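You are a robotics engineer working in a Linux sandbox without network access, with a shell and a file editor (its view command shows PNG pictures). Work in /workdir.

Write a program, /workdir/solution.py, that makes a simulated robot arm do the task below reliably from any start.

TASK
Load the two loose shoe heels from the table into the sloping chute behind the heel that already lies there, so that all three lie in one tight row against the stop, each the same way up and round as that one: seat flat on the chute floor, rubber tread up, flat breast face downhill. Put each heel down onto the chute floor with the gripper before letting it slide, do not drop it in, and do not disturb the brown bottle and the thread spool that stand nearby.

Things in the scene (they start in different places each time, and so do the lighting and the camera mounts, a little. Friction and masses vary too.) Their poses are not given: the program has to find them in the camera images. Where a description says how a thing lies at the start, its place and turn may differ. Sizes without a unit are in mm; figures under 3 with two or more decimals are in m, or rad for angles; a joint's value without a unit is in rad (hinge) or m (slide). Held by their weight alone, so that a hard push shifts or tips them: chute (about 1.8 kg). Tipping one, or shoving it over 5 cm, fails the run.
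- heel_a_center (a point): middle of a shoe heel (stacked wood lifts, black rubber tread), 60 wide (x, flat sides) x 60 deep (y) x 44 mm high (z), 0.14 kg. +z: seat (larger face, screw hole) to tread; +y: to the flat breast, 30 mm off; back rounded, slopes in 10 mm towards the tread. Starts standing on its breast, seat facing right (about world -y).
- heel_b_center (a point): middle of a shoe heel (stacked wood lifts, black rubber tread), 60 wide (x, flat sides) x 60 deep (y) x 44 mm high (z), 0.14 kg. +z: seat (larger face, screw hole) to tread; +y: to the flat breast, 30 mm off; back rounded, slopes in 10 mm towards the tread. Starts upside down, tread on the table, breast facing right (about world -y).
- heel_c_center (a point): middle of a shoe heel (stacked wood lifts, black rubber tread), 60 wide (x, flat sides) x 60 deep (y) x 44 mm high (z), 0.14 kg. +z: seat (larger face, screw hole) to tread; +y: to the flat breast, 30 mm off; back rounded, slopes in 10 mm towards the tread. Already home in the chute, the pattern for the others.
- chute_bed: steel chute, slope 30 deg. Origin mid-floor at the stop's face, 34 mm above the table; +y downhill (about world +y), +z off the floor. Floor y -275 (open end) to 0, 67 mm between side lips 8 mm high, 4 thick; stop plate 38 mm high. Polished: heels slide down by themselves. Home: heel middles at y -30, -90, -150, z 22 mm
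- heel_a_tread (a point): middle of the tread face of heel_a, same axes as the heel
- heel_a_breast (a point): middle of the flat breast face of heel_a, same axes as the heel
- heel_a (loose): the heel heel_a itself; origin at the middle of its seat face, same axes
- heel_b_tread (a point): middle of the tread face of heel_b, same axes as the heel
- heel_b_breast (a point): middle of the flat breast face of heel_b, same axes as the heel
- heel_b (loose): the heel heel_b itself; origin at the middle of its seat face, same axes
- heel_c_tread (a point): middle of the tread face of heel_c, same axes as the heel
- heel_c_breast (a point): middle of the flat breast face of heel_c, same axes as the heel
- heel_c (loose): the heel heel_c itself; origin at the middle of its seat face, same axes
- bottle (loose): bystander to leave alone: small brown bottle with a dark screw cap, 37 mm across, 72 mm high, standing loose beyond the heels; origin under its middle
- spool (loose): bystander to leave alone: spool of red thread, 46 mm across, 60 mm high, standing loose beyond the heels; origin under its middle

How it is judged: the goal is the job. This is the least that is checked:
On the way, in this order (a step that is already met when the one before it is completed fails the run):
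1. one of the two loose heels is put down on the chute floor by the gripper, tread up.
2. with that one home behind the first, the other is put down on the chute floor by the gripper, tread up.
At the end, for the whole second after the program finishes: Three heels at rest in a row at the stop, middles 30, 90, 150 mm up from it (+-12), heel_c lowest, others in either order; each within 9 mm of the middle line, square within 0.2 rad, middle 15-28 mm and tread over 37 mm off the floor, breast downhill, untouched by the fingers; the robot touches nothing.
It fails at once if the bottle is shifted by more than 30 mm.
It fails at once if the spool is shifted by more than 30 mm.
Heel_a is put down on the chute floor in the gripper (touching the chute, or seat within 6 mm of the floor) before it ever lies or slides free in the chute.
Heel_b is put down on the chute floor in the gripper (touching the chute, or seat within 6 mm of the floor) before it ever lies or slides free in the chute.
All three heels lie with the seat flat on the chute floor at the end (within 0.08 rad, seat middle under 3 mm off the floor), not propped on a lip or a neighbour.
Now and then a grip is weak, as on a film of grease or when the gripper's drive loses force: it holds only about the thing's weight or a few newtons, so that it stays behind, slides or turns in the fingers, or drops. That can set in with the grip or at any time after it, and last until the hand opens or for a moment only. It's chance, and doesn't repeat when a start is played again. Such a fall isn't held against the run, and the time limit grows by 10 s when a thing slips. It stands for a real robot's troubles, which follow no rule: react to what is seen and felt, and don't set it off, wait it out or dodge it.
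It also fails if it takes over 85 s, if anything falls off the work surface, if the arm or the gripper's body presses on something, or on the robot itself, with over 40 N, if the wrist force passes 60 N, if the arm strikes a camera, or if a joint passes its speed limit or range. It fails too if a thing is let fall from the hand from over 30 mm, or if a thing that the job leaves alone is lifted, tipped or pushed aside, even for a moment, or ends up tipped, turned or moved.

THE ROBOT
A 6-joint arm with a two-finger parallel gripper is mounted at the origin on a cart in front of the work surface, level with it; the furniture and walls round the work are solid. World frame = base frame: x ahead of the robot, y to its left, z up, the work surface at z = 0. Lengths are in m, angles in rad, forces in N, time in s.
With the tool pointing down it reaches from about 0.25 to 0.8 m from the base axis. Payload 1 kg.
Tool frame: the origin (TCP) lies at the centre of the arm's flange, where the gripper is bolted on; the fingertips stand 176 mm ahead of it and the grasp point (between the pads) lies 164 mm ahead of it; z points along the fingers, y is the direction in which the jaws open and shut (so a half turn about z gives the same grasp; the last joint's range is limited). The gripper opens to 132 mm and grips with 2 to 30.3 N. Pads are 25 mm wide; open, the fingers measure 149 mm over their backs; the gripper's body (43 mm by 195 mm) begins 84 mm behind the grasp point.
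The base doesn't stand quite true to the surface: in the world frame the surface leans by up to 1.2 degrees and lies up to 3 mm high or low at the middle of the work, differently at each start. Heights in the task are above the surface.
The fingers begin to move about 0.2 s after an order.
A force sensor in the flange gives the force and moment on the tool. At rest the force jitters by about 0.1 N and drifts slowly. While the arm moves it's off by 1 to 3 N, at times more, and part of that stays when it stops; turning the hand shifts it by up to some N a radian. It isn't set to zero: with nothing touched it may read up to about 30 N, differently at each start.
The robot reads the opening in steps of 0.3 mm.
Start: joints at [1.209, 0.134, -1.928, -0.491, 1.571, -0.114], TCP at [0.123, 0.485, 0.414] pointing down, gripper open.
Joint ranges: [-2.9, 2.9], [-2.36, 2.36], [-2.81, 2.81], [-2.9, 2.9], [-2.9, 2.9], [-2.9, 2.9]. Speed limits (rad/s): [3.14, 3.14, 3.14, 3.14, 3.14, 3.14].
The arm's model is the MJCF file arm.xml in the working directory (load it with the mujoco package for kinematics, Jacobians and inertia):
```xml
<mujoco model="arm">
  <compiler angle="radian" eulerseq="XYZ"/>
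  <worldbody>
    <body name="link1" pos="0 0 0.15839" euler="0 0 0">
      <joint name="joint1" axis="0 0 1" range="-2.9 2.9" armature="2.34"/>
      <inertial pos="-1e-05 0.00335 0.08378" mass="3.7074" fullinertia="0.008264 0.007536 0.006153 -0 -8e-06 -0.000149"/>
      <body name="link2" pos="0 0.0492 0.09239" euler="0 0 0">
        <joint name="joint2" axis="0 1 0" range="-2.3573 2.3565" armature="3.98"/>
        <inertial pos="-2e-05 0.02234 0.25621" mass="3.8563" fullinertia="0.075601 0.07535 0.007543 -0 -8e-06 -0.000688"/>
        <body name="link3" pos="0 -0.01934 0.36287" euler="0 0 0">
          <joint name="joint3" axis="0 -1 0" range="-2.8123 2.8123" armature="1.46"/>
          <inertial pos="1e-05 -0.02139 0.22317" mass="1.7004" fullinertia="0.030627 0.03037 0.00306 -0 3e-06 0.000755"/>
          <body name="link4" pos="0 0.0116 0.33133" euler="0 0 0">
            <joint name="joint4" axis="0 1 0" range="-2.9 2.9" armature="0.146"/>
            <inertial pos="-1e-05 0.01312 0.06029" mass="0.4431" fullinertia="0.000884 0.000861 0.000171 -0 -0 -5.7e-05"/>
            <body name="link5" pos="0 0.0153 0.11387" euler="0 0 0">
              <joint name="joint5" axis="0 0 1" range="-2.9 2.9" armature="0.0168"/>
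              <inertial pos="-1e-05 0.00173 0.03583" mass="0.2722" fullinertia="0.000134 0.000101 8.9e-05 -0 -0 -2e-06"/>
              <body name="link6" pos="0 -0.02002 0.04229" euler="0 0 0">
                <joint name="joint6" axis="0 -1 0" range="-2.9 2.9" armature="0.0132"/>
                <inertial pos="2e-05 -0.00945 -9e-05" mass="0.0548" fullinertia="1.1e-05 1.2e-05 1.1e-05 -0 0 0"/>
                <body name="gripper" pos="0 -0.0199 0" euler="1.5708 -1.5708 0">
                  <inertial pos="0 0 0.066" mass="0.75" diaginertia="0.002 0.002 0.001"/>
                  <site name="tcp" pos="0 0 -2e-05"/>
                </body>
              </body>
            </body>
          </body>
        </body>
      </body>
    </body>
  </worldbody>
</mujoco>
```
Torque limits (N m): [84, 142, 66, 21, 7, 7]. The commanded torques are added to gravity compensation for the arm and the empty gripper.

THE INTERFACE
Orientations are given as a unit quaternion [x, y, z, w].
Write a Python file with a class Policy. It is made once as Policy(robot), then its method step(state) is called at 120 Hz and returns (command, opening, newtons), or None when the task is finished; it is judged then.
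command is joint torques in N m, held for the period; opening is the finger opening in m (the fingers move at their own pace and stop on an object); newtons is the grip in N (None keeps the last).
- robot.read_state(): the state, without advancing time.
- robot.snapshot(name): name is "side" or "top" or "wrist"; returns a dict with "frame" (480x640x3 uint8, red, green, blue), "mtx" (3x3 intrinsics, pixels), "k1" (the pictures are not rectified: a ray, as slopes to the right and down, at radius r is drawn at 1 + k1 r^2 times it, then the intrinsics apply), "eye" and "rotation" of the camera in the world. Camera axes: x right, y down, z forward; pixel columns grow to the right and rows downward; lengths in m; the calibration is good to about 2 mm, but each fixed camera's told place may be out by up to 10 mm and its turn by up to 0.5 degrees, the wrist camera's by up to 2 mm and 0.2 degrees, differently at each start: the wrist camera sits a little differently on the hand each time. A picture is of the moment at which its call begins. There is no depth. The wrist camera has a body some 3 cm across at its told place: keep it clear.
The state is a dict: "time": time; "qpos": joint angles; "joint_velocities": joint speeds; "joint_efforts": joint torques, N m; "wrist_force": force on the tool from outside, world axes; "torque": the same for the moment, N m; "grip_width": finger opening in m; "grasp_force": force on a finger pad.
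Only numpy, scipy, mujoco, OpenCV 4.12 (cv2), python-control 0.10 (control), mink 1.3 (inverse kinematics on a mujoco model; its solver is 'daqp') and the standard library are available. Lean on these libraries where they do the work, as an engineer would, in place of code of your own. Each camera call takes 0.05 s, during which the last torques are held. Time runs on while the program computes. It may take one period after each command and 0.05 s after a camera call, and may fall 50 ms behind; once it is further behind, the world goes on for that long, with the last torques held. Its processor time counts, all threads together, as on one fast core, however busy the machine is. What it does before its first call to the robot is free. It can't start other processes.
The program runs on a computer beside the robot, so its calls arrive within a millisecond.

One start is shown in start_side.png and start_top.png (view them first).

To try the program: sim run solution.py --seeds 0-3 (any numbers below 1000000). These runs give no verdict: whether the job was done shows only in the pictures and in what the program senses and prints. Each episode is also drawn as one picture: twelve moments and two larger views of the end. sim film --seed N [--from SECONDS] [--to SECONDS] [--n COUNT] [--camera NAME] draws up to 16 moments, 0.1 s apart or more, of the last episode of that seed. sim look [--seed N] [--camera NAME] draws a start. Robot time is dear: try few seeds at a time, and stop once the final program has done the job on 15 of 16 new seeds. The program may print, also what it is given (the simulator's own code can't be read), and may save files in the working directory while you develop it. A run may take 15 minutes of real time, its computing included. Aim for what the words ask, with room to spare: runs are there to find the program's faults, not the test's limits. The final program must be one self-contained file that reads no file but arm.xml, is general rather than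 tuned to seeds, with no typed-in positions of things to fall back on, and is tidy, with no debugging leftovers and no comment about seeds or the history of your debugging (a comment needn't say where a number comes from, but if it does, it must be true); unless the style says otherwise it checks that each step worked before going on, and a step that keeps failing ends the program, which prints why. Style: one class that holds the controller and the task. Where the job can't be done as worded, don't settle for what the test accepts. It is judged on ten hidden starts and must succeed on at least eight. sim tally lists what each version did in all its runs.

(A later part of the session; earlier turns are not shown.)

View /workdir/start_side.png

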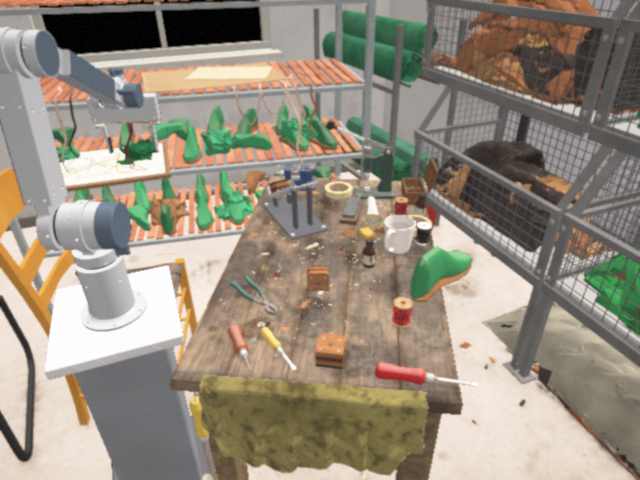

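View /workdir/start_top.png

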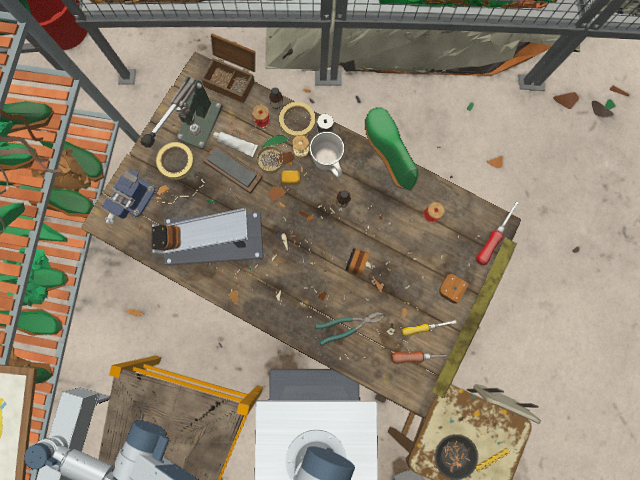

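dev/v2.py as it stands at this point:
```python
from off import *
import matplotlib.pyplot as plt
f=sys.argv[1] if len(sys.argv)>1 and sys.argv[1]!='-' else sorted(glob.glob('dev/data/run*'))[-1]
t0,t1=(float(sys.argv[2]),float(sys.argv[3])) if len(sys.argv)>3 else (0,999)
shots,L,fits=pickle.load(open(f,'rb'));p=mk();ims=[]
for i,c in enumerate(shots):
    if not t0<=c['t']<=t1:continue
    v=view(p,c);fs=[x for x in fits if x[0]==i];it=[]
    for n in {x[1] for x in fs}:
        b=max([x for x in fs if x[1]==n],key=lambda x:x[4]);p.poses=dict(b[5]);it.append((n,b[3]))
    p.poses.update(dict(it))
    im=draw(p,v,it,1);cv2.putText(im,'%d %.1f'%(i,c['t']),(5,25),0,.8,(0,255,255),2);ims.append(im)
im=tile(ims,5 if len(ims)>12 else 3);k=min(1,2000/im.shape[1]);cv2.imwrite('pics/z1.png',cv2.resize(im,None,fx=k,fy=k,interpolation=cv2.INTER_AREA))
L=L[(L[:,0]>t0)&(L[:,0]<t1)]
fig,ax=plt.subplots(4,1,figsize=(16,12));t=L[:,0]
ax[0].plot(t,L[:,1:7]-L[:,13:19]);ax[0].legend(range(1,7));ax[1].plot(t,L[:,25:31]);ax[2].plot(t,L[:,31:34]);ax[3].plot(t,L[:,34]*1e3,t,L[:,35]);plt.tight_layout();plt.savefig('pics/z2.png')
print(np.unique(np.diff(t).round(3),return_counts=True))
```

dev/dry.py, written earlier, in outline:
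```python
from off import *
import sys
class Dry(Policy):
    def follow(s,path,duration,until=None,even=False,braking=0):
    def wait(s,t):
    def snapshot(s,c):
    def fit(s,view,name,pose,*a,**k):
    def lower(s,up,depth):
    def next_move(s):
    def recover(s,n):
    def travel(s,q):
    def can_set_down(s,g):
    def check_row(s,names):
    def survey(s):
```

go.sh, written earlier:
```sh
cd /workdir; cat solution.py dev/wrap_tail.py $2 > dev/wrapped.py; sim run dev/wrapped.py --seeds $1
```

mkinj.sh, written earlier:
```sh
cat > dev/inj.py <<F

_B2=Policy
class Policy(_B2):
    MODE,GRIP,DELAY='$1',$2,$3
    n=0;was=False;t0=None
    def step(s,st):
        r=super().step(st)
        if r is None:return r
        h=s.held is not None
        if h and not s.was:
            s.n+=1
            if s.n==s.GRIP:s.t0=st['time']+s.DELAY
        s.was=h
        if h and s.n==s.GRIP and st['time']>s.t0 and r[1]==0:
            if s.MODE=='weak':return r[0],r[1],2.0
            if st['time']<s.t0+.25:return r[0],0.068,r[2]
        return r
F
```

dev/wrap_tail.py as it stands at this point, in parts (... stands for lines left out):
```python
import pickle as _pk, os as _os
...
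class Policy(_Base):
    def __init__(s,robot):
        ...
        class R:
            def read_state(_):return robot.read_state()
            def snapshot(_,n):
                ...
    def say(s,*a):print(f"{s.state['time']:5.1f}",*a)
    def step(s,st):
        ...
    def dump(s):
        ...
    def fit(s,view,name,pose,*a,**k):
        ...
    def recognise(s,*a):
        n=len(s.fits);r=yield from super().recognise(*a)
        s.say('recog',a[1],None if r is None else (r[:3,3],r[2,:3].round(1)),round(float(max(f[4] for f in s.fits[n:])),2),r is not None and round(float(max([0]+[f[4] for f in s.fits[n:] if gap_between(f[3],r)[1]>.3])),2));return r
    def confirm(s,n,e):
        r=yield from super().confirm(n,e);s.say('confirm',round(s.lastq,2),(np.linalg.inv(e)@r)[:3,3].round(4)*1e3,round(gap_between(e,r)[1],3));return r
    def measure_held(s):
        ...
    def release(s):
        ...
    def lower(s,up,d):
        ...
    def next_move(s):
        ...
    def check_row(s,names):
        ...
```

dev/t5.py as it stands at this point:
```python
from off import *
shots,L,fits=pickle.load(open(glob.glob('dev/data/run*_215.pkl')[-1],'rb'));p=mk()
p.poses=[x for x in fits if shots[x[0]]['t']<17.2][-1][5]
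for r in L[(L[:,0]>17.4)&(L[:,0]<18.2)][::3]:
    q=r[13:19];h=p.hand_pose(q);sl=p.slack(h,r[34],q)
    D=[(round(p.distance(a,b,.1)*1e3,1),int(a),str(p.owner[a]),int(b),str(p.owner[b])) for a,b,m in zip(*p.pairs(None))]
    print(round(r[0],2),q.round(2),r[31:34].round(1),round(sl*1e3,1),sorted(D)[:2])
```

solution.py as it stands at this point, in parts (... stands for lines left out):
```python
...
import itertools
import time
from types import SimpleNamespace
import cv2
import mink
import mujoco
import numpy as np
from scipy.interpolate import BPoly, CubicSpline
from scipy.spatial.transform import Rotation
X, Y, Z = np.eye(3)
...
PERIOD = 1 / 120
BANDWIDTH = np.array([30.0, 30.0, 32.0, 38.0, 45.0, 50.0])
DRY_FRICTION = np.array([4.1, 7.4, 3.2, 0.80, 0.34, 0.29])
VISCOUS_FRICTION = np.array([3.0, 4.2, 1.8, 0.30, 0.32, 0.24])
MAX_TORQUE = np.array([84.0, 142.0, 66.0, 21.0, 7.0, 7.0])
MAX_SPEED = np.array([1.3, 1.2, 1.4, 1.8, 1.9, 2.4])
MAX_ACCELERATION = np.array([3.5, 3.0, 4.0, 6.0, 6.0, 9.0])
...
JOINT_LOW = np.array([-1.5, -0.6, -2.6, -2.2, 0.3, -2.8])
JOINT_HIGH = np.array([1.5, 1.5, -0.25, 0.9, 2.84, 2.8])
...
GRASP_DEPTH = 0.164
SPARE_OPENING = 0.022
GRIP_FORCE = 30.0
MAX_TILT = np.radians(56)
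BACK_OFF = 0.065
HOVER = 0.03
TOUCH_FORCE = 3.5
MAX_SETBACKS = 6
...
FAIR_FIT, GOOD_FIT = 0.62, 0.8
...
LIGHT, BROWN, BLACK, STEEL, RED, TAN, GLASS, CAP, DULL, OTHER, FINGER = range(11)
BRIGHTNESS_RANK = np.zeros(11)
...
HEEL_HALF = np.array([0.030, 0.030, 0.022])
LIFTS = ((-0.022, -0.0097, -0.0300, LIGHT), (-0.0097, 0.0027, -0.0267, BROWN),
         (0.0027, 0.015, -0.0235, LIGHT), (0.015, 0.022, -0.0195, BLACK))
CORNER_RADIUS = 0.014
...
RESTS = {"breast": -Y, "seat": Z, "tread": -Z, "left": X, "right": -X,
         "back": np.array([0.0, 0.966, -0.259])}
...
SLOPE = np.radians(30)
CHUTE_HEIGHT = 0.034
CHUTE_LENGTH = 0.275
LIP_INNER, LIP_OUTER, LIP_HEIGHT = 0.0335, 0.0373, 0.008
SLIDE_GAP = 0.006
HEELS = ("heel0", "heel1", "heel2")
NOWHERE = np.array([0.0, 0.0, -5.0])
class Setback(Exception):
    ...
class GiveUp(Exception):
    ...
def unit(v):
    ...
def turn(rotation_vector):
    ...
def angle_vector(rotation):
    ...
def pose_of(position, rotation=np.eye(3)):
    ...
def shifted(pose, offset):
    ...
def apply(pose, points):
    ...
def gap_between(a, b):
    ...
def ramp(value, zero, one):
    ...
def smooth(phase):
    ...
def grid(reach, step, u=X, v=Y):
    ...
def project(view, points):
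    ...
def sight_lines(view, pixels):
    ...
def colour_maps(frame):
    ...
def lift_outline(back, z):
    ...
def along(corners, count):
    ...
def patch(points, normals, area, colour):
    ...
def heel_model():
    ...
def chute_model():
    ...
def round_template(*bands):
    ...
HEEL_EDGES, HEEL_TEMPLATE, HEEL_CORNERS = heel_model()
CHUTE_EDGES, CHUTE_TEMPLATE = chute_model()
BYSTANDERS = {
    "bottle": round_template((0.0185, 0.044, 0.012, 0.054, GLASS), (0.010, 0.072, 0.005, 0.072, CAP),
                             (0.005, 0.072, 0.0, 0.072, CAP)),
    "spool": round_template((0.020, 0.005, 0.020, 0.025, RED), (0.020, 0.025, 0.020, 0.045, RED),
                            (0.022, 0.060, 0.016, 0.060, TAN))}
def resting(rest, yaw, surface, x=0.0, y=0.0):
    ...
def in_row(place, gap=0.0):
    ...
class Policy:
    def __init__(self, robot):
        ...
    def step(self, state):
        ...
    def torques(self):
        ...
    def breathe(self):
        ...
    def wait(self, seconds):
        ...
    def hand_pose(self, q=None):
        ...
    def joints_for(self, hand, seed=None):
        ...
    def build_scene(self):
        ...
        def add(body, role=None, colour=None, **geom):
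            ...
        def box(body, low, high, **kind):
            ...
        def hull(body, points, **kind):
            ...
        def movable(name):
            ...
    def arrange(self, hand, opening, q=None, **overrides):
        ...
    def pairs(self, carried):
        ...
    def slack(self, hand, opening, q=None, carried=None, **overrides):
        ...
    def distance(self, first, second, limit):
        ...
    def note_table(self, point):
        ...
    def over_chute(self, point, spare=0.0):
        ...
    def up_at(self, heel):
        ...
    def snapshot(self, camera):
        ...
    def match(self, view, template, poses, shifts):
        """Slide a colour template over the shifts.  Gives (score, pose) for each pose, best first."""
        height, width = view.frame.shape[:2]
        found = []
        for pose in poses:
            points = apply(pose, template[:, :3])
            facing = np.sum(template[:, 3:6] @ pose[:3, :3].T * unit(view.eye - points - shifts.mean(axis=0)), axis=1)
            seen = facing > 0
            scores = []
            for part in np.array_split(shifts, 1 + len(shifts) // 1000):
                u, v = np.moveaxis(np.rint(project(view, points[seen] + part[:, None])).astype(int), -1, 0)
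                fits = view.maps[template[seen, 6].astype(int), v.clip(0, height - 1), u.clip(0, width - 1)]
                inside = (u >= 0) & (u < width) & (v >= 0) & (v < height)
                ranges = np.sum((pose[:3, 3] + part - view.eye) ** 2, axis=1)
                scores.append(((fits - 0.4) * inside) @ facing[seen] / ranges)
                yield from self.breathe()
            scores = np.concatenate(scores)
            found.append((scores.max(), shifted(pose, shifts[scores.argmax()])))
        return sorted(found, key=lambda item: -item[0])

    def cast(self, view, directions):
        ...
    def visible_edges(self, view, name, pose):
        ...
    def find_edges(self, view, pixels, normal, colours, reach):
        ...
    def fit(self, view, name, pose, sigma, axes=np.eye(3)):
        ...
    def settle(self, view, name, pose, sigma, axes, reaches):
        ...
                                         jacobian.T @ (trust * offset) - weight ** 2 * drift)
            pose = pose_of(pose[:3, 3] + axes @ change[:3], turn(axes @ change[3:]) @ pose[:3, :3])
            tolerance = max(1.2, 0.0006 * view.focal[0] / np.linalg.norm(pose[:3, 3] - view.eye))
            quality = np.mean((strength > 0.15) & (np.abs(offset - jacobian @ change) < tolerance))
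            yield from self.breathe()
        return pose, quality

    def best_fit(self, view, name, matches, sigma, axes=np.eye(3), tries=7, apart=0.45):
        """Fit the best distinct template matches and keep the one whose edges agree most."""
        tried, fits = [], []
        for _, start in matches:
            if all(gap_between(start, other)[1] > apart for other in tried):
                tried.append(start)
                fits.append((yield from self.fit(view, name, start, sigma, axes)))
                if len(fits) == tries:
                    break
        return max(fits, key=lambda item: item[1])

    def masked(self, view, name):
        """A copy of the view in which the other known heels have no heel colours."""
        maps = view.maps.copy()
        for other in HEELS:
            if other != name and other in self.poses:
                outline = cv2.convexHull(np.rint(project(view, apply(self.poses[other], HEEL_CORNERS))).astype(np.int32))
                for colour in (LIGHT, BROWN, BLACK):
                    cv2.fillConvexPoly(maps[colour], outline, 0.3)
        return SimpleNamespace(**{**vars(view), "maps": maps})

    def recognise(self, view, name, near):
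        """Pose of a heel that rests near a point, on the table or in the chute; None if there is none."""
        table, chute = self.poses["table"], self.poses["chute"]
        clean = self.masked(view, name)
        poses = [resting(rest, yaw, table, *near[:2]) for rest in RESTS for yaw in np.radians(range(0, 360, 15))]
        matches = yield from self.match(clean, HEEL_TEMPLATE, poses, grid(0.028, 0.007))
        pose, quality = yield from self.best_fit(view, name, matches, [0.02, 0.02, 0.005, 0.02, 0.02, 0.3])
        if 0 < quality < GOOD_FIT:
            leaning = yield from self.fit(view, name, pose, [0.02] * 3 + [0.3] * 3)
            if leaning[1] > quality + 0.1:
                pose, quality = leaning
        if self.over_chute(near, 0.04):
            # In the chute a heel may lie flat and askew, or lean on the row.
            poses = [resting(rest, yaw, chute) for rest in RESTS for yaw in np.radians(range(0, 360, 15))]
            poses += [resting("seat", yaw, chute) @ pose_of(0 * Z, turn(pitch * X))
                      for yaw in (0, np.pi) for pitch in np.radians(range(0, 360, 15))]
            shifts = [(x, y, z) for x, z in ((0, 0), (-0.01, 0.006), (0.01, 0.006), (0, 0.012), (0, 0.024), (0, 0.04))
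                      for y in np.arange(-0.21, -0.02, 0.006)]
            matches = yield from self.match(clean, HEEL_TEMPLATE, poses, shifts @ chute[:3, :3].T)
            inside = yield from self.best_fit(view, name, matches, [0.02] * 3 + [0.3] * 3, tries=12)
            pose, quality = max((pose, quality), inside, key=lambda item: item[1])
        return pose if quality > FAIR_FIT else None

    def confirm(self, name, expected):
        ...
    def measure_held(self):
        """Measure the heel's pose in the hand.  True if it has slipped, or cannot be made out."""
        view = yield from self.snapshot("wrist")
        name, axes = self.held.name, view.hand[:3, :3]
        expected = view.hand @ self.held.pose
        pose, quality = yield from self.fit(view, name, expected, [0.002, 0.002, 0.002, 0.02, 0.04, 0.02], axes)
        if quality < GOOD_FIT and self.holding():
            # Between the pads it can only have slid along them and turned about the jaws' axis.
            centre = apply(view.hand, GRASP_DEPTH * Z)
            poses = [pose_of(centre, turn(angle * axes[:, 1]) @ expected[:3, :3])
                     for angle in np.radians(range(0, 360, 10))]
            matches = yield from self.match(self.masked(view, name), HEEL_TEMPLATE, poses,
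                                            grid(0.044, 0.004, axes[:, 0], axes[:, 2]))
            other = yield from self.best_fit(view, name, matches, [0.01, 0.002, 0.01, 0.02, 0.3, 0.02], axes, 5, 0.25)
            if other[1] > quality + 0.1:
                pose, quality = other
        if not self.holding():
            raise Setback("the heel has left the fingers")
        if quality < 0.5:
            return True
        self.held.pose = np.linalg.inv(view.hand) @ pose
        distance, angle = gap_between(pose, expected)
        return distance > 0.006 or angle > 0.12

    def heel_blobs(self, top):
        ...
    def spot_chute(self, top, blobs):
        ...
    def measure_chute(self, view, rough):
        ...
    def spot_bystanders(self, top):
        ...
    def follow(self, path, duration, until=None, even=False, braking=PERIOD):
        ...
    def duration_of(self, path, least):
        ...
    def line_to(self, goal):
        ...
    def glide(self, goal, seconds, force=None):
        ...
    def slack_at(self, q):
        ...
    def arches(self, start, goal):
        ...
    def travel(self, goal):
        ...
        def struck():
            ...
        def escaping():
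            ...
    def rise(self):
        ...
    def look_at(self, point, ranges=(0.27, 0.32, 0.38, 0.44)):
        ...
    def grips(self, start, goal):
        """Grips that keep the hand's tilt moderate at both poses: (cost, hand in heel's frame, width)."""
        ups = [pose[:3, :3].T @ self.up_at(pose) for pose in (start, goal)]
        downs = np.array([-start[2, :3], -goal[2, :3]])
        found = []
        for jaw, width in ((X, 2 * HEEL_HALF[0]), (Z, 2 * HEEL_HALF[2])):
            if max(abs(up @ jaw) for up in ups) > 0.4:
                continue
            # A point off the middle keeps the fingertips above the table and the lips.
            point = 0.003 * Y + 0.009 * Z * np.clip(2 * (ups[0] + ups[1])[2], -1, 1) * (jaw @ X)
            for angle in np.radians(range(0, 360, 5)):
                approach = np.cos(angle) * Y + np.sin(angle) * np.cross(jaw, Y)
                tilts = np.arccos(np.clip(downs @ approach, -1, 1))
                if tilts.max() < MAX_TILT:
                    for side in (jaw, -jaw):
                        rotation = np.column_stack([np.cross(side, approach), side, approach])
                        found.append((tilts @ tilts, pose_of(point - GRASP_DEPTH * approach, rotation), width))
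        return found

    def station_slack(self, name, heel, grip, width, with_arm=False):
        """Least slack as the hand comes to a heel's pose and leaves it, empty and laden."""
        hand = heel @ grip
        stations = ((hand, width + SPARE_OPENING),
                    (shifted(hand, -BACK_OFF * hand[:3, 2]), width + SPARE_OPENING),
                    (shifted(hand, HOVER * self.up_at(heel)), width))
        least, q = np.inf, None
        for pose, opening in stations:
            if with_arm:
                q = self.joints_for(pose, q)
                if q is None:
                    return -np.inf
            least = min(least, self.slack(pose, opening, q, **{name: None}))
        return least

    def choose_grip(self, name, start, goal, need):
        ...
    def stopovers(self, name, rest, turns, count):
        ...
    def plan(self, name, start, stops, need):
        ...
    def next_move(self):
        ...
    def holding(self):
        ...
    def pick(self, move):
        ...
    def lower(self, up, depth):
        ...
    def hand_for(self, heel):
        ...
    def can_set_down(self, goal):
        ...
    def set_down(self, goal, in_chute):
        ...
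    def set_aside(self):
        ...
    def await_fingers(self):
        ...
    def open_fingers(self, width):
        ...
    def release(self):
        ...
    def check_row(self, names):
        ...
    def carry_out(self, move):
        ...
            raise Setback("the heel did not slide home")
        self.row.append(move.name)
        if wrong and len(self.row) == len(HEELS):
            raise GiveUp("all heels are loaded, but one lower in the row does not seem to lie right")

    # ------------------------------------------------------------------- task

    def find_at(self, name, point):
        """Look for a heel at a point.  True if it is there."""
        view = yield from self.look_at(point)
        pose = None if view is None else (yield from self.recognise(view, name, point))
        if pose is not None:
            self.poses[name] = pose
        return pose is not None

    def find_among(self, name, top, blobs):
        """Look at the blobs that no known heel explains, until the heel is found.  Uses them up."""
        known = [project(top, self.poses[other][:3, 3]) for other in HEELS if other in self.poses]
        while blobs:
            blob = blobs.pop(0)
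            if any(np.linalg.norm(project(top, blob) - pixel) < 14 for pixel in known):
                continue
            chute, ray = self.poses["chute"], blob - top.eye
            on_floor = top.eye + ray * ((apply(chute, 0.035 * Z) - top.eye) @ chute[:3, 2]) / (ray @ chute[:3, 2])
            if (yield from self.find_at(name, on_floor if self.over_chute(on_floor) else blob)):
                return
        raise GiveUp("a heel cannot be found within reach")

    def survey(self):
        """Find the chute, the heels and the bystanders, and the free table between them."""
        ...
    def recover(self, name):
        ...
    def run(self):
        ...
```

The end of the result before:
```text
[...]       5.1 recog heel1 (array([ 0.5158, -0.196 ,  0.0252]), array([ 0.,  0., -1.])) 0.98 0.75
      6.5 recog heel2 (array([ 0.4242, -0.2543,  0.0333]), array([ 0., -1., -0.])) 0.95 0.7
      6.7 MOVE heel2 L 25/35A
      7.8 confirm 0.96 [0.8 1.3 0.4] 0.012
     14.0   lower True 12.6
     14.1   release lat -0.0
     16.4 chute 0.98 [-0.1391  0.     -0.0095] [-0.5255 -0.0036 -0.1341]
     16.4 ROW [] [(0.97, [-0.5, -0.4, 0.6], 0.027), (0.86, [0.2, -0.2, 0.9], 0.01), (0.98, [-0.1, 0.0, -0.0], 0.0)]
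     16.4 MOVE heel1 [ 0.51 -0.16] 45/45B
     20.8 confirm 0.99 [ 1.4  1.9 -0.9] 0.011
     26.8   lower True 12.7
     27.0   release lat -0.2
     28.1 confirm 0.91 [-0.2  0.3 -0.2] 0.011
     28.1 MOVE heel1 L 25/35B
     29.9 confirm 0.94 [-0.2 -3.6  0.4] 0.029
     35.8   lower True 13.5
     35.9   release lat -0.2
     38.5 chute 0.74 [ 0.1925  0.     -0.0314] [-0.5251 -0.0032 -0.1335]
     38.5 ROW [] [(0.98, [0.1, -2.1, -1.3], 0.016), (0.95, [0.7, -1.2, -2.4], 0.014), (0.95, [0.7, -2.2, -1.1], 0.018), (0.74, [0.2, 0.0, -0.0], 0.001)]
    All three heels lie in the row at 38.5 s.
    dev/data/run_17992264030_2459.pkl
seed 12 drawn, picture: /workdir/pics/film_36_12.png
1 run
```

```bash
cd /workdir; python dev/v2.py dev/data/run_17992263089_3757.pkl 12 31
```

View /workdir/pics/z1.png

View /workdir/pics/film_35_11.png

```text
(array([0.008, 0.058]), array([2208,   10]))
```

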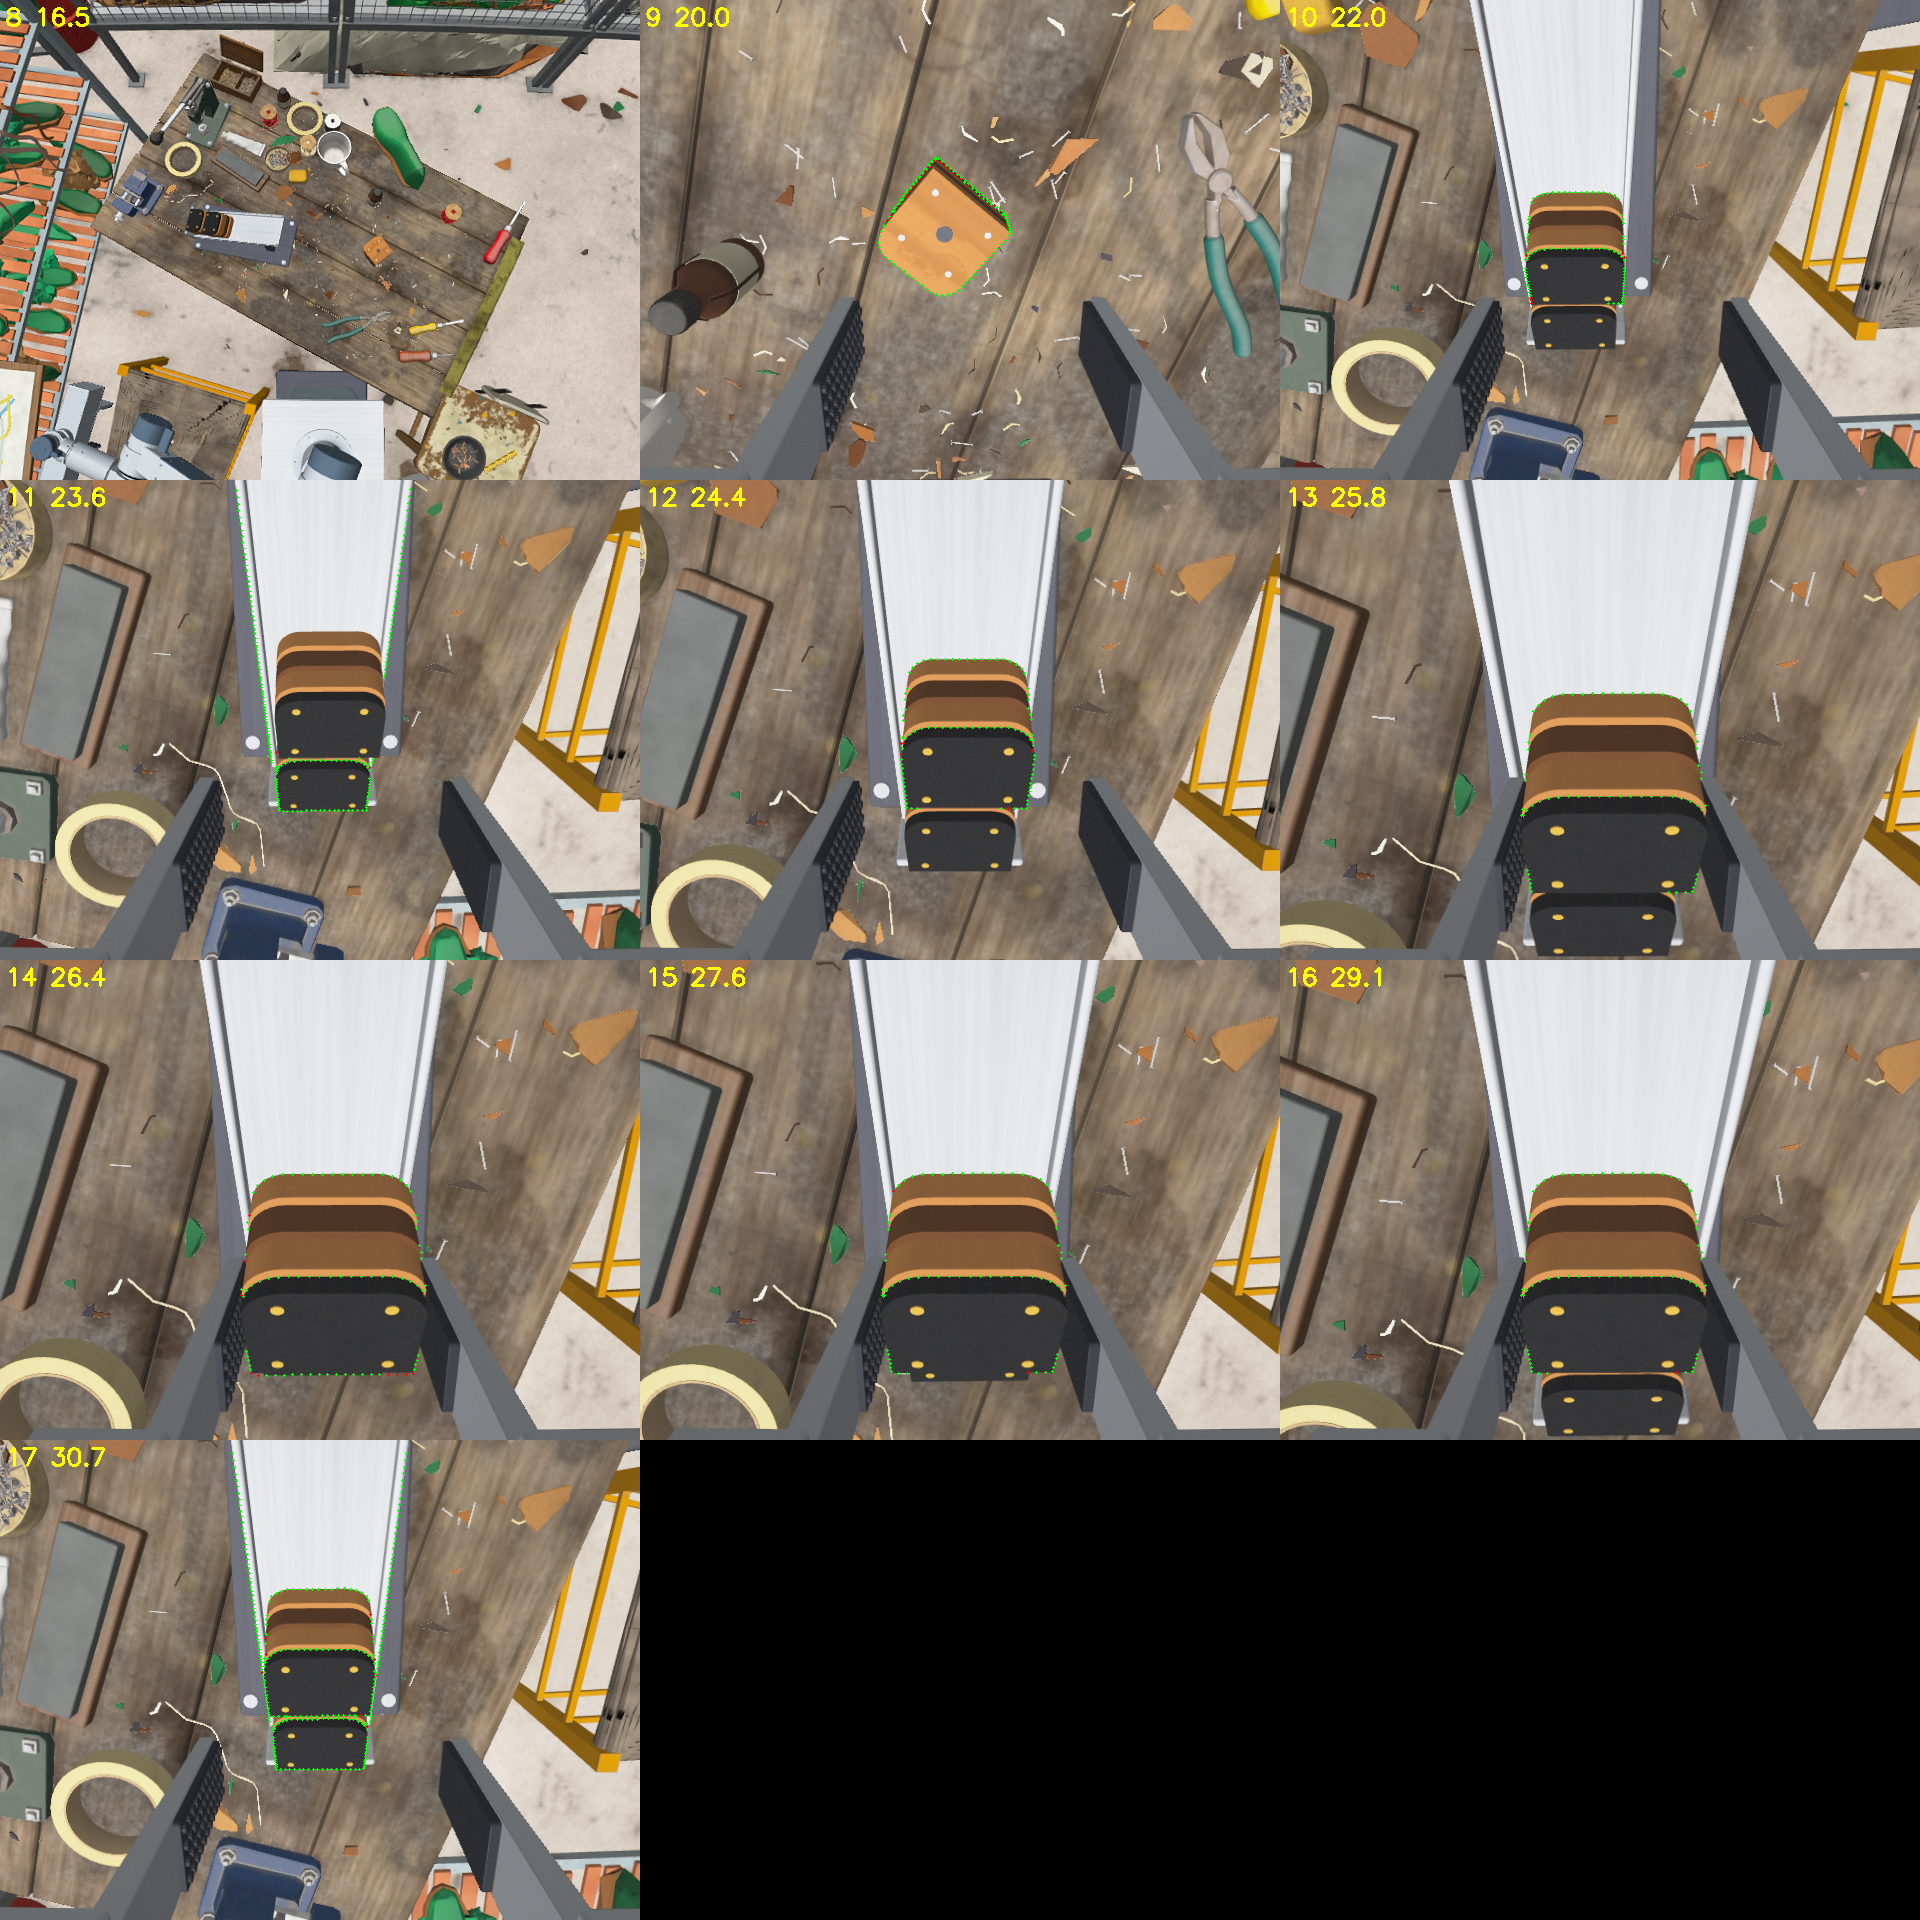

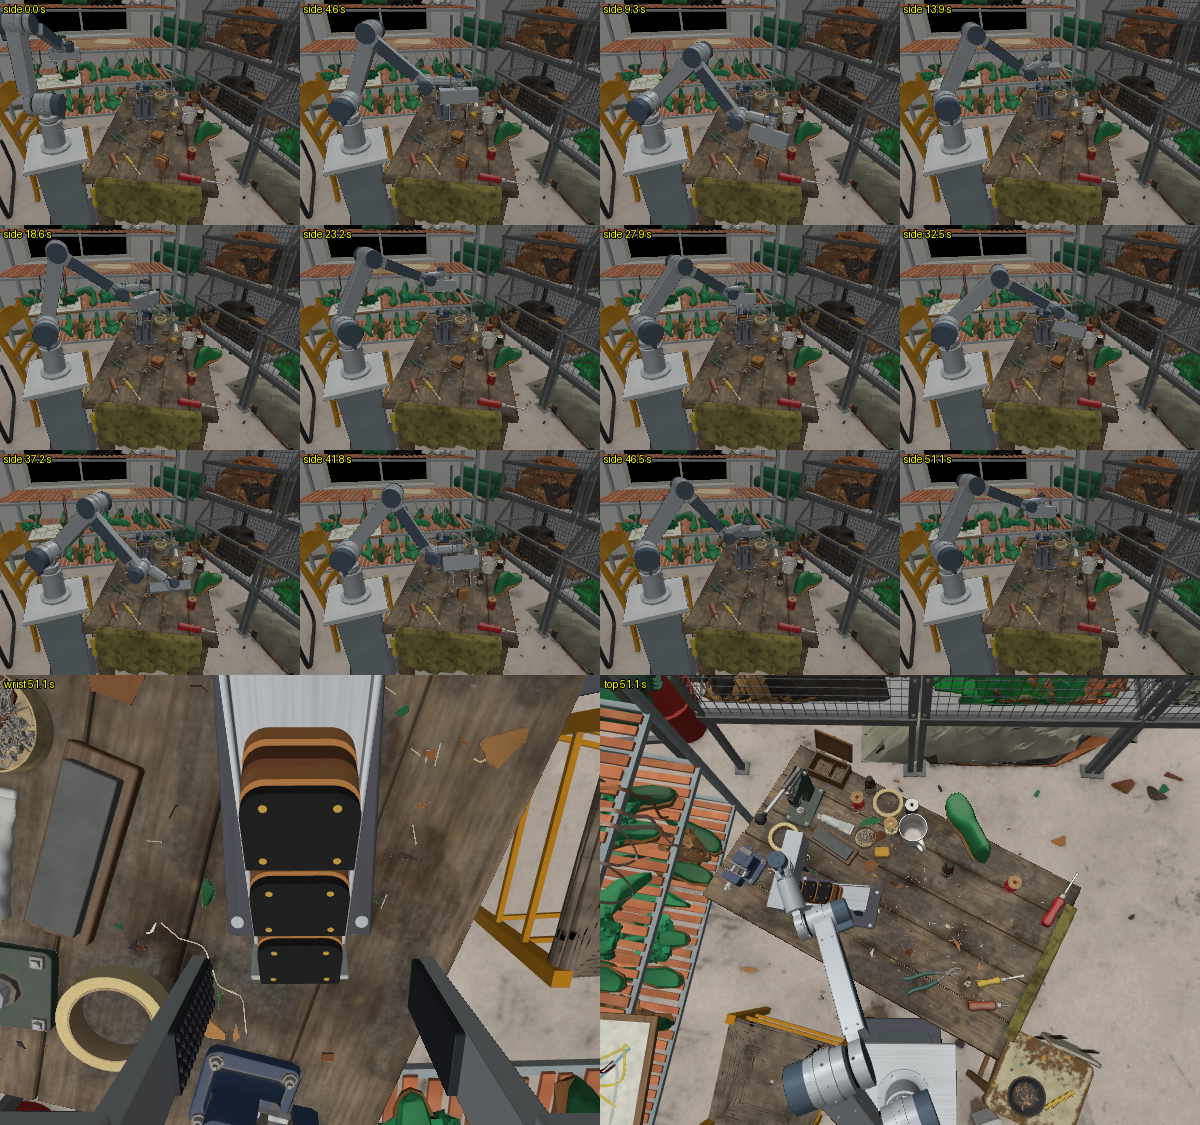

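```bash
cd /workdir; python - <<'E'
exec(open('dev/ed.py').read())
between("    def best_fit(","    def masked(",'''    def fit_matches(self, view, name, matches, sigma, axes=np.eye(3), tries=7, apart=0.45):
        """Fit the best distinct template matches.  Gives (pose, quality) for each, best first."""
        tried, fits = [], []
        for _, start in matches:
            if all(gap_between(start, other)[1] > apart for other in tried):
                tried.append(start)
                fits.append((yield from self.fit(view, name, start, sigma, axes)))
                if len(fits) == tries:
                    break
        return sorted(fits, key=lambda item: -item[1])

''')
rep('''"""Pose of a heel that rests near a point, on the table or in the chute; None if there is none."""''',
    '''"""The poses in which a heel may be lying near a point, with the quality of each, best first."""''')
rep("""        pose, quality = yield from self.best_fit(view, name, matches, [0.02, 0.02, 0.005, 0.02, 0.02, 0.3])
        if 0 < quality < GOOD_FIT:
            leaning = yield from self.fit(view, name, pose, [0.02] * 3 + [0.3] * 3)
            if leaning[1] > quality + 0.1:
                pose, quality = leaning
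""","""        fits = yield from self.fit_matches(view, name, matches, [0.02, 0.02, 0.005, 0.02, 0.02, 0.3])
        any_tilt = [0.02] * 3 + [0.3] * 3
        if fits[0][1] < GOOD_FIT:
            leaning = yield from self.fit(view, name, fits[0][0], any_tilt)
            if leaning[1] > fits[0][1] + 0.1:
                fits[0] = leaning
""")
rep("""            inside = yield from self.best_fit(view, name, matches, [0.02] * 3 + [0.3] * 3, tries=12)
            pose, quality = max((pose, quality), inside, key=lambda item: item[1])
        return pose if quality > FAIR_FIT else None
""","""            fits += yield from self.fit_matches(view, name, matches, any_tilt, tries=12)
        return sorted((fit for fit in fits if fit[1] > FAIR_FIT), key=lambda item: -item[1])
""")
rep("""            other = yield from self.best_fit(view, name, matches, [0.01, 0.002, 0.01, 0.02, 0.3, 0.02], axes, 5, 0.25)
            if other[1] > quality + 0.1:
                pose, quality = other
""","""            fits = yield from self.fit_matches(view, name, matches, [0.01, 0.002, 0.01, 0.02, 0.3, 0.02], axes,
                                               tries=5, apart=0.25)
            if fits[0][1] > quality + 0.1:
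                pose, quality = fits[0]
""")
between("    def find_at(","    def find_among(",'''    def find_at(self, name, point):
        """Look for a heel at a point, and again from aside if two poses fit alike.  True if it is there."""
        view = yield from self.look_at(point)
        fits = [] if view is None else (yield from self.recognise(view, name, point))
        if not fits:
            return False
        self.poses[name], best = fits[0]
        rivals = [fit for fit in fits if fit[1] > best - 0.12 and gap_between(fit[0], self.poses[name])[1] > 0.4]
        view = (yield from self.look_at(point - 0.08 * X)) if rivals else None
        if view is not None:
            totals = []
            for pose, quality in fits[:1] + rivals:
                again = yield from self.fit(view, name, pose, [0.003] * 3 + [0.03] * 3)
                totals.append((quality + again[1], pose))
            self.poses[name] = max(totals, key=lambda item: item[0])[1]
        return True

''')
save()
s=open('dev/wrap_tail.py').read()
i=s.index("        s.say('recog'");j=s.index("    def confirm")
s=s[:i]+"        s.say('recog',a[1],r and (r[0][0][:3,3],r[0][0][2,:3].round(1)),[round(float(f[1]),2) for f in r if f is r[0] or gap_between(f[0],r[0][0])[1]>.4][:3]);return r\n"+s[j:]
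open('dev/wrap_tail.py','w').write(s)
E
cat > dev/dry2.py <<'E'
from dry import *
from multiprocessing import Pool
import io,contextlib
def one(k):
    rng=np.random.default_rng(k);rest=list(RESTS)[k%6]
    C=pose_of([rng.uniform(.55,.62),rng.uniform(.3,.44),.034],turn(rng.uniform(-.22,.22)*Z)@turn(-SLOPE*X))
    P=dict(table=np.eye(4),chute=C,heel0=C@in_row(0),bottle=pose_of([rng.uniform(.64,.72),rng.uniform(-.15,-.08),0]),spool=pose_of([rng.uniform(.6,.67),rng.uniform(-.38,-.25),0]))
    while True:
        a=[rng.uniform(.42,.56),rng.uniform(-.4,-.03)];b=[rng.uniform(.42,.56),rng.uniform(-.4,-.03)]
        if np.linalg.norm(np.subtract(a,b))>.09 and min(np.linalg.norm(P[n][:2,3]-x) for n in BYSTANDERS for x in(a,b))>.085 and min(np.linalg.norm(apply(C,-.275*Y)[:2]-x) for x in (a,b))>.13:break
    start=k>=60
    P['heel1']=resting('tread' if start else rest,rng.uniform(-.75,.3) if start else rng.uniform(-3.14,3.14),np.eye(4),*a);P['heel2']=resting('breast',rng.uniform(-.75,.3),np.eye(4),*b)
    o=io.StringIO()
    with contextlib.redirect_stdout(o):run(P)
    return ('start' if start else rest),o.getvalue()
with Pool(4) as pool:R=pool.map(one,range(160))
for n in list(RESTS)+['start']:
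    o=[x for r,x in R if r==n];T=[float(x.split('row at ')[1].split()[0]) for x in o if 'row at' in x]
    print(n,len(T),'/',len(o),np.round(np.percentile(T,[50,100])) if T else '')
    for x in o:
        if 'row at' not in x:print('    ',x[:600].replace('array','').replace('\n',' '))
E
OMP_NUM_THREADS=1 python dev/dry2.py
```

```text
breast 10 / 10 [27. 31.]
seat 10 / 10 [27. 32.]
tread 10 / 10 [34. 36.]
left 10 / 10 [36. 48.]
right 10 / 10 [39. 55.]
back 10 / 10 [44. 48.]
start 100 / 100 [34. 51.]
```

```bash
cd /workdir; F='grep -v "release lat\|chute 0\.\|dev/data\|^1 run"'; for a in "13 1 0.15" "14 1 1.55" "15 3 1.85" "16 3 3.2"; do set -- $a; bash dev/mkinj.sh drop $2 $3; bash dev/go.sh $1-$1 dev/inj.py | eval $F; done
```

```text
seed 13: ran (44.77 s)
  peaks (forces smoothed over 0.04 s; joint_speed as a share of its limit): {'wrist_N': 11.95, 'joint_speed': 0.61}
  printed:
      5.4 recog heel1 (array([ 0.5373, -0.3545,  0.0212]), array([-0., -0., -1.])) [0.97]
      7.6 recog heel2 (array([ 0.4652, -0.0522,  0.0311]), array([-0., -1.,  0.])) [0.94]
      7.8 MOVE heel2 L 14/45A
      8.8 confirm 0.98 [ 0.3 -0.4  0.2] 0.017
     11.3   held [0.08, 0.98, 0.98, 0.98, 0.98, 0.3] [16.7  1.8 26.2] 0.089 True 29.9
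     11.5   lower True 0.1
    Setback at 11.8 s: the heel slipped as it was lifted
     14.3 recog heel2 (array([ 0.4693, -0.0438,  0.0315]), array([-0., -1.,  0.])) [0.95]
     14.4 MOVE heel2 L 10/50A
     15.3 confirm 0.99 [ 0.2 -0.2  0.1] 0.015
     21.6   lower True 11.2
     24.2 ROW [] [(0.96, [0.1, 0.2, 0.4], 0.016), (0.92, [0.8, 0.1, 1.1], 0.006), (0.97, [-0.1, 0.0, -0.0], 0.0)]
     24.3 MOVE heel1 [ 0.53 -0.16] 45/45A
     26.2 confirm 0.85 [-0.3  0.1  1.2] 0.008
     32.3   lower True 11.3
     33.5 confirm 1.0 [ 0.3 -0.   0. ] 0.008
     33.5 MOVE heel1 L 30/30A
     35.4 confirm 0.92 [0.  1.3 0.8] 0.008
     41.1   lower True 11.3
     43.5 ROW [] [(0.96, [0.1, -0.4, 1.1], 0.023), (0.89, [0.9, 0.2, 0.9], 0.016), (0.95, [0.7, 0.3, 0.3], 0.004), (0.98, [0.0, 0.0, -0.0], 0.0)]
    All three heels lie in the row at 43.5 s.
seed 13 drawn, picture: /workdir/pics/film_37_13.png
seed 14: ran (56.48 s, 0.05 s of it while the program computed)
  peaks (forces smoothed over 0.04 s; joint_speed as a share of its limit): {'wrist_N': 2.47, 'joint_speed': 0.59}
  printed:
      5.3 recog heel1 (array([ 0.4461, -0.2272,  0.0299]), array([ 0., -1.,  0.])) [0.94]
      7.0 recog heel2 (array([ 0.4765, -0.0532,  0.0217]), array([ 0.,  0., -1.])) [1.0, 0.65]
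      7.1 MOVE heel1 L 30/30A
      8.4 confirm 0.97 [-0.1 -0.6  0.2] 0.019
    Setback at 12.0 s: the heel has left the fingers
     20.3 recog heel1 (array([ 0.4757, -0.0541,  0.0216]), array([ 0.,  0., -1.])) [0.87, 0.77, 0.74]
     24.9 recog heel2 (array([0.7004, 0.1084, 0.022 ]), array([ 0., -0.,  1.])) [0.9]
     26.6 chute 1.0 [-0.7861 -0.     -0.0124] [-0.5166 -0.0018  0.1412]
     26.6 ROW [] [(0.95, [-0.7, -0.8, 0.6], 0.025), (1.0, [-0.8, -0.0, -0.0], 0.001)]
     26.8 MOVE heel1 [ 0.5  -0.18] 1/0B
     28.6 confirm 1.0 [-0.1 -0.2 -0.1] 0.006
     33.2   lower True 10.8
     34.4 confirm 0.96 [-0.1  0.1  0.2] 0.014
     34.4 MOVE heel1 [ 0.5  -0.18] 46/45B
     35.8 confirm 1.0 [ 0.  -0.1 -0.1] 0.003
     42.9   lower True 10.8
     44.1 confirm 0.95 [-0.1  0.3 -0.3] 0.012
     44.2 MOVE heel1 L 41/20B
     46.8 confirm 0.94 [ 0. -0.  0.] 0.004
     52.9   lower True 10.0
     55.1 ROW [] [(0.99, [0.0, 0.7, 0.3], 0.028), (0.98, [0.8, 0.5, 0.8], 0.03), (0.85, [0.0, -0.0, 0.0], 0.0)]
    Giving up at 55.2 s: no heel can be gripped and turned without touching something
seed 14 drawn, picture: /workdir/pics/film_38_14.png
seed 15: ran (57.74 s)
  peaks (forces smoothed over 0.04 s; joint_speed as a share of its limit): {'wrist_N': 2.58, 'joint_speed': 0.76}
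  printed:
      5.0 recog heel1 (array([ 0.543 , -0.1884,  0.0253]), array([-0., -1.,  0.])) [0.96]
      6.8 recog heel2 (array([ 0.4742, -0.3849,  0.0144]), array([-0., -0., -1.])) [0.99, 0.63]
      6.9 MOVE heel1 L 19/41A
      8.3 confirm 0.98 [-0.   0.2  0.7] 0.015
     14.9   lower True 11.2
     17.3 ROW [] [(0.98, [-0.1, -0.4, 1.4], 0.016), (0.95, [0.2, -0.0, 1.0], 0.007), (0.98, [-0.0, 0.0, -0.0], 0.0)]
     17.4 MOVE heel2 [ 0.5 -0.2] 54/36B
     21.3 confirm 1.0 [ 3.9 -0.2  0.1] 0.006
     27.6   lower True 13.1
     28.8 confirm 0.99 [0.  0.2 0.5] 0.006
     28.8 MOVE heel2 L 25/36B
     30.4 confirm 0.85 [-0.2 -3.4  0.5] 0.005
     31.8   held [0.96] [ 0.6 -1.8  0.8] 0.004 False 30.0
    Setback at 34.4 s: the heel has left the fingers
     41.4 recog heel2 (array([0.7209, 0.2884, 0.0258]), array([ 0., -0.,  1.])) [0.83]
     42.9 ROW [] [(0.95, [-0.2, 0.6, 1.0], 0.01), (0.95, [-2.5, 0.5, 0.5], 0.005), (0.86, [-0.2, 0.0, -0.0], 0.001)]
     43.0 MOVE heel2 L 6/34A
     44.6 confirm 0.88 [ 0.9  0.9 -0.8] 0.012
     54.0   lower True 11.9
     56.4 ROW [] [(0.95, [3.6, -1.1, 0.4], 0.005), (0.96, [1.2, -1.5, -0.3], 0.003), (0.91, [3.5, -1.4, -1.0], 0.003), (0.81, [3.4, 0.0, -0.0], 0.001)]
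    All three heels lie in the row at 56.4 s.
seed 15 drawn, picture: /workdir/pics/film_39_15.png
seed 16: ran (37.71 s)
  peaks (forces smoothed over 0.04 s; joint_speed as a share of its limit): {'wrist_N': 4.54, 'joint_speed': 0.76}
  printed:
      5.8 recog heel1 (array([ 0.4712, -0.3505,  0.0288]), array([-0.,  0., -1.])) [0.89, 0.63]
      7.3 recog heel2 (array([ 0.4466, -0.2537,  0.0394]), array([ 0., -1., -0.])) [0.94, 0.76, 0.7]
      7.5 MOVE heel2 L 26/35A
      9.2 confirm 0.91 [0.7 3.3 0.2] 0.014
     15.0   lower True 11.2
     17.4 ROW [] [(0.95, [0.0, -0.4, 0.6], 0.022), (0.88, [0.3, -0.4, 1.5], 0.009), (0.99, [0.0, 0.0, -0.0], 0.0)]
     17.5 MOVE heel1 [ 0.49 -0.21] 45/44A
     19.3 confirm 1.0 [-0.  -0.4  0.4] 0.011
     25.6   lower True 13.4
     26.8 confirm 0.99 [ 0.   0.1 -0.1] 0.007
     26.8 MOVE heel1 L 26/35A
     28.9 confirm 0.95 [-0.  -0.3  0.9] 0.007
     34.0   lower True 1.0
     34.1   held [0.95] [-6.8 -0.   9.5] 0.018 True 30.0
     36.4 ROW [] [(0.97, [-0.1, 0.2, 0.3], 0.015), (0.94, [0.3, 0.2, 1.5], 0.011), (0.97, [0.3, 0.1, 0.7], 0.007), (0.98, [0.0, 0.0, -0.0], 0.0)]
    All three heels lie in the row at 36.4 s.
seed 16 drawn, picture: /workdir/pics/film_40_16.png
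```

View /workdir/pics/film_38_14.png

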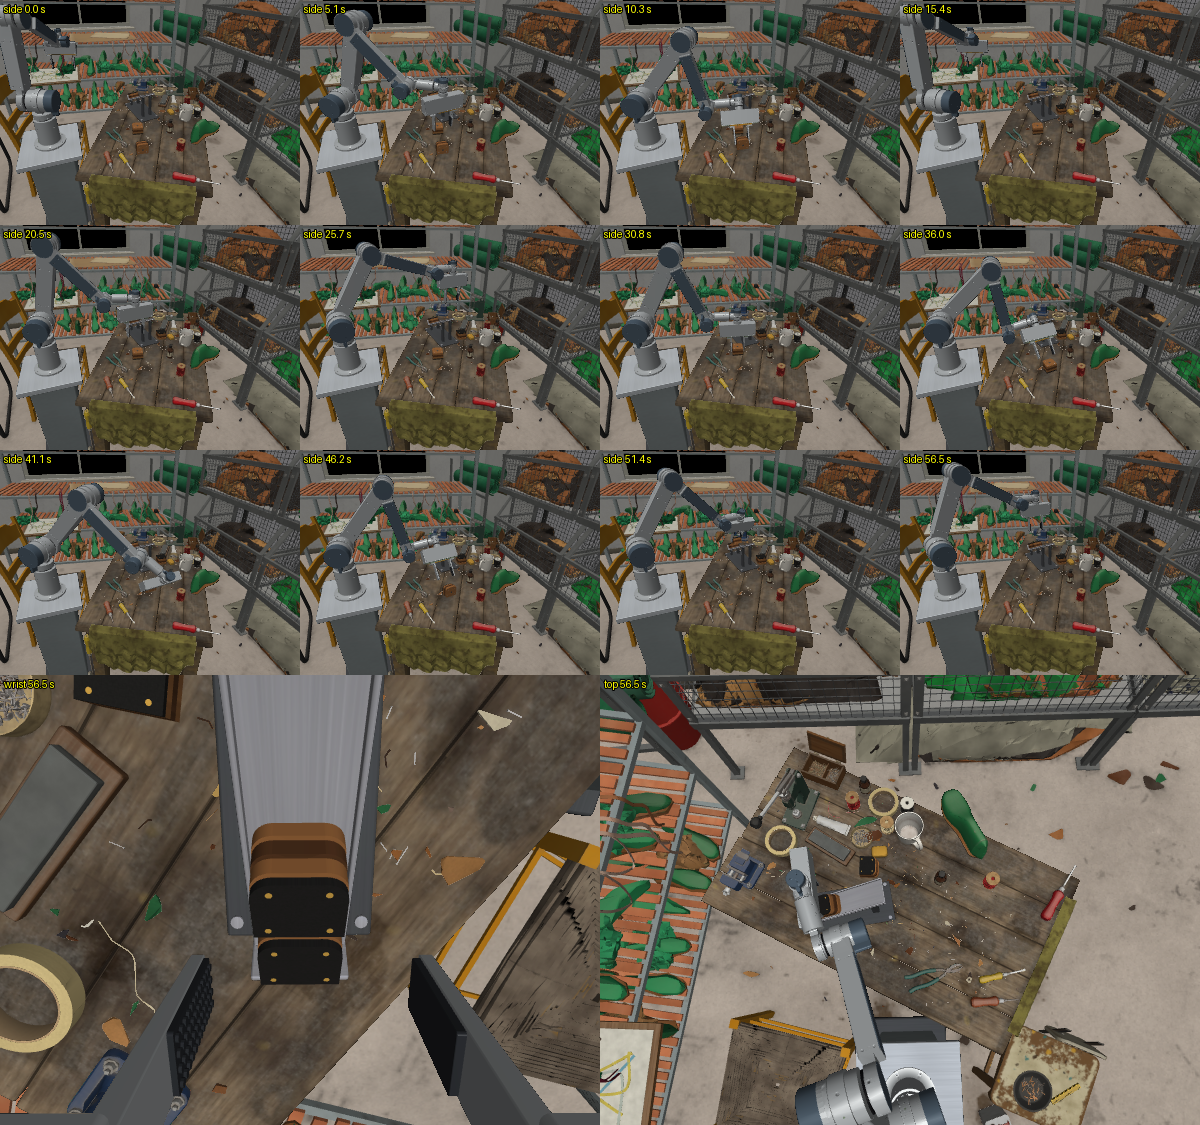

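```bash
cd /workdir; cat > dev/dry3.py <<'E'
from dry import *
from multiprocessing import Pool
import io,contextlib
def one(k):
    rng=np.random.default_rng(k);rest=['seat','tread','breast','left'][k%4]
    C=pose_of([rng.uniform(.55,.62),rng.uniform(.3,.44),.034],turn(rng.uniform(-.22,.22)*Z)@turn(-SLOPE*X))
    P=dict(table=np.eye(4),chute=C,heel0=C@in_row(0),bottle=pose_of([.68,-.12,0]),spool=pose_of([.63,-.32,0]))
    while True:
        u=np.array([rng.uniform(-.2,.17),rng.uniform(-.42,-.05),0])
        if abs(u[0])>.1 or u[1]<-.31:break
    a=(C[:3,3]+turn(np.arctan2(C[1,0],C[0,0])*Z)@u)[:2]
    P['heel1']=resting(rest,rng.uniform(-3.14,3.14),np.eye(4),*a);P['heel2']=resting('breast',-.2,np.eye(4),.47,-.33)
    if k==0:
        shots,L,fits=pickle.load(open([f for f in sorted(glob.glob('dev/data/run*'))][-3],'rb'));Q=fits[-1][5]
        P.update(chute=Q['chute'],heel0=Q['heel0'],heel1=Q['heel2'])
    o=io.StringIO()
    with contextlib.redirect_stdout(o):run(P)
    return rest,u,o.getvalue()
with Pool(4) as pool:R=pool.map(one,range(80))
print(R[0][2]);print(sum('row at' in x[2] for x in R),len(R))
for r,u,x in R:
    if 'row at' not in x:print(r,u[:2].round(2),x[:60].replace('\n',' '))
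print(max(float(w[:-1]) for x in R for w in x[2].split() if w[-1]=='s' and w[0].isdigit()))
E
OMP_NUM_THREADS=1 python dev/dry3.py | sed -n 1,4p | cut -c1-120
python - <<'E'
exec(open('dev/ed.py').read())
between("        found = []\n        for jaw, width in","    def station_slack(",'''        # Each grip's point is off the middle, to keep the fingertips above the table and the lips.
        # The grip across breast and back is a last resort: it has only the lowest lift to bear on.
        across_sides = 0.003 * Y + 0.009 * Z * np.clip(2 * (ups[0] + ups[1])[2], -1, 1)
        found = []
        for jaw, point, penalty in ((X, across_sides, 0), (Z, 0.003 * Y, 0), (Y, -0.002 * Z, 2)):
            if max(abs(up @ jaw) for up in ups) > 0.4:
                continue
            for angle in np.radians(range(0, 360, 5)):
                approach = turn(angle * jaw) @ np.roll(jaw, 1)
                tilts = np.arccos(np.clip(downs @ approach, -1, 1))
                if tilts.max() < MAX_TILT:
                    for side in (jaw, -jaw):
                        rotation = np.column_stack([np.cross(side, approach), side, approach])
                        grip = pose_of(point - GRASP_DEPTH * approach, rotation)
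                        found.append((tilts @ tilts + penalty, grip, 2 * HEEL_HALF @ jaw))
        return found

''')
save()
E
OMP_NUM_THREADS=1 python dev/dry3.py | cut -c1-150; OMP_NUM_THREADS=1 python dev/dry2.py
```

```text
GIVEUP no heel can be gripped and turned without touching something {'table': array([0., 0.]), 'chute': array([0.5544, 0
 | 2 L 30/30A 0.06s

76 80
All three heels lie in the row at 33.4 s.
 | 2 L 30/30A 0.11s | 1 [ 0.51 -0.18] 10/10B 0.38s | 1 L 10/20B 0.12s

80 80
5.3
breast 10 / 10 [27. 31.]
seat 10 / 10 [27. 32.]
tread 10 / 10 [35. 36.]
left 10 / 10 [36. 46.]
right 10 / 10 [39. 53.]
back 10 / 10 [44. 48.]
start 100 / 100 [34. 51.]
```

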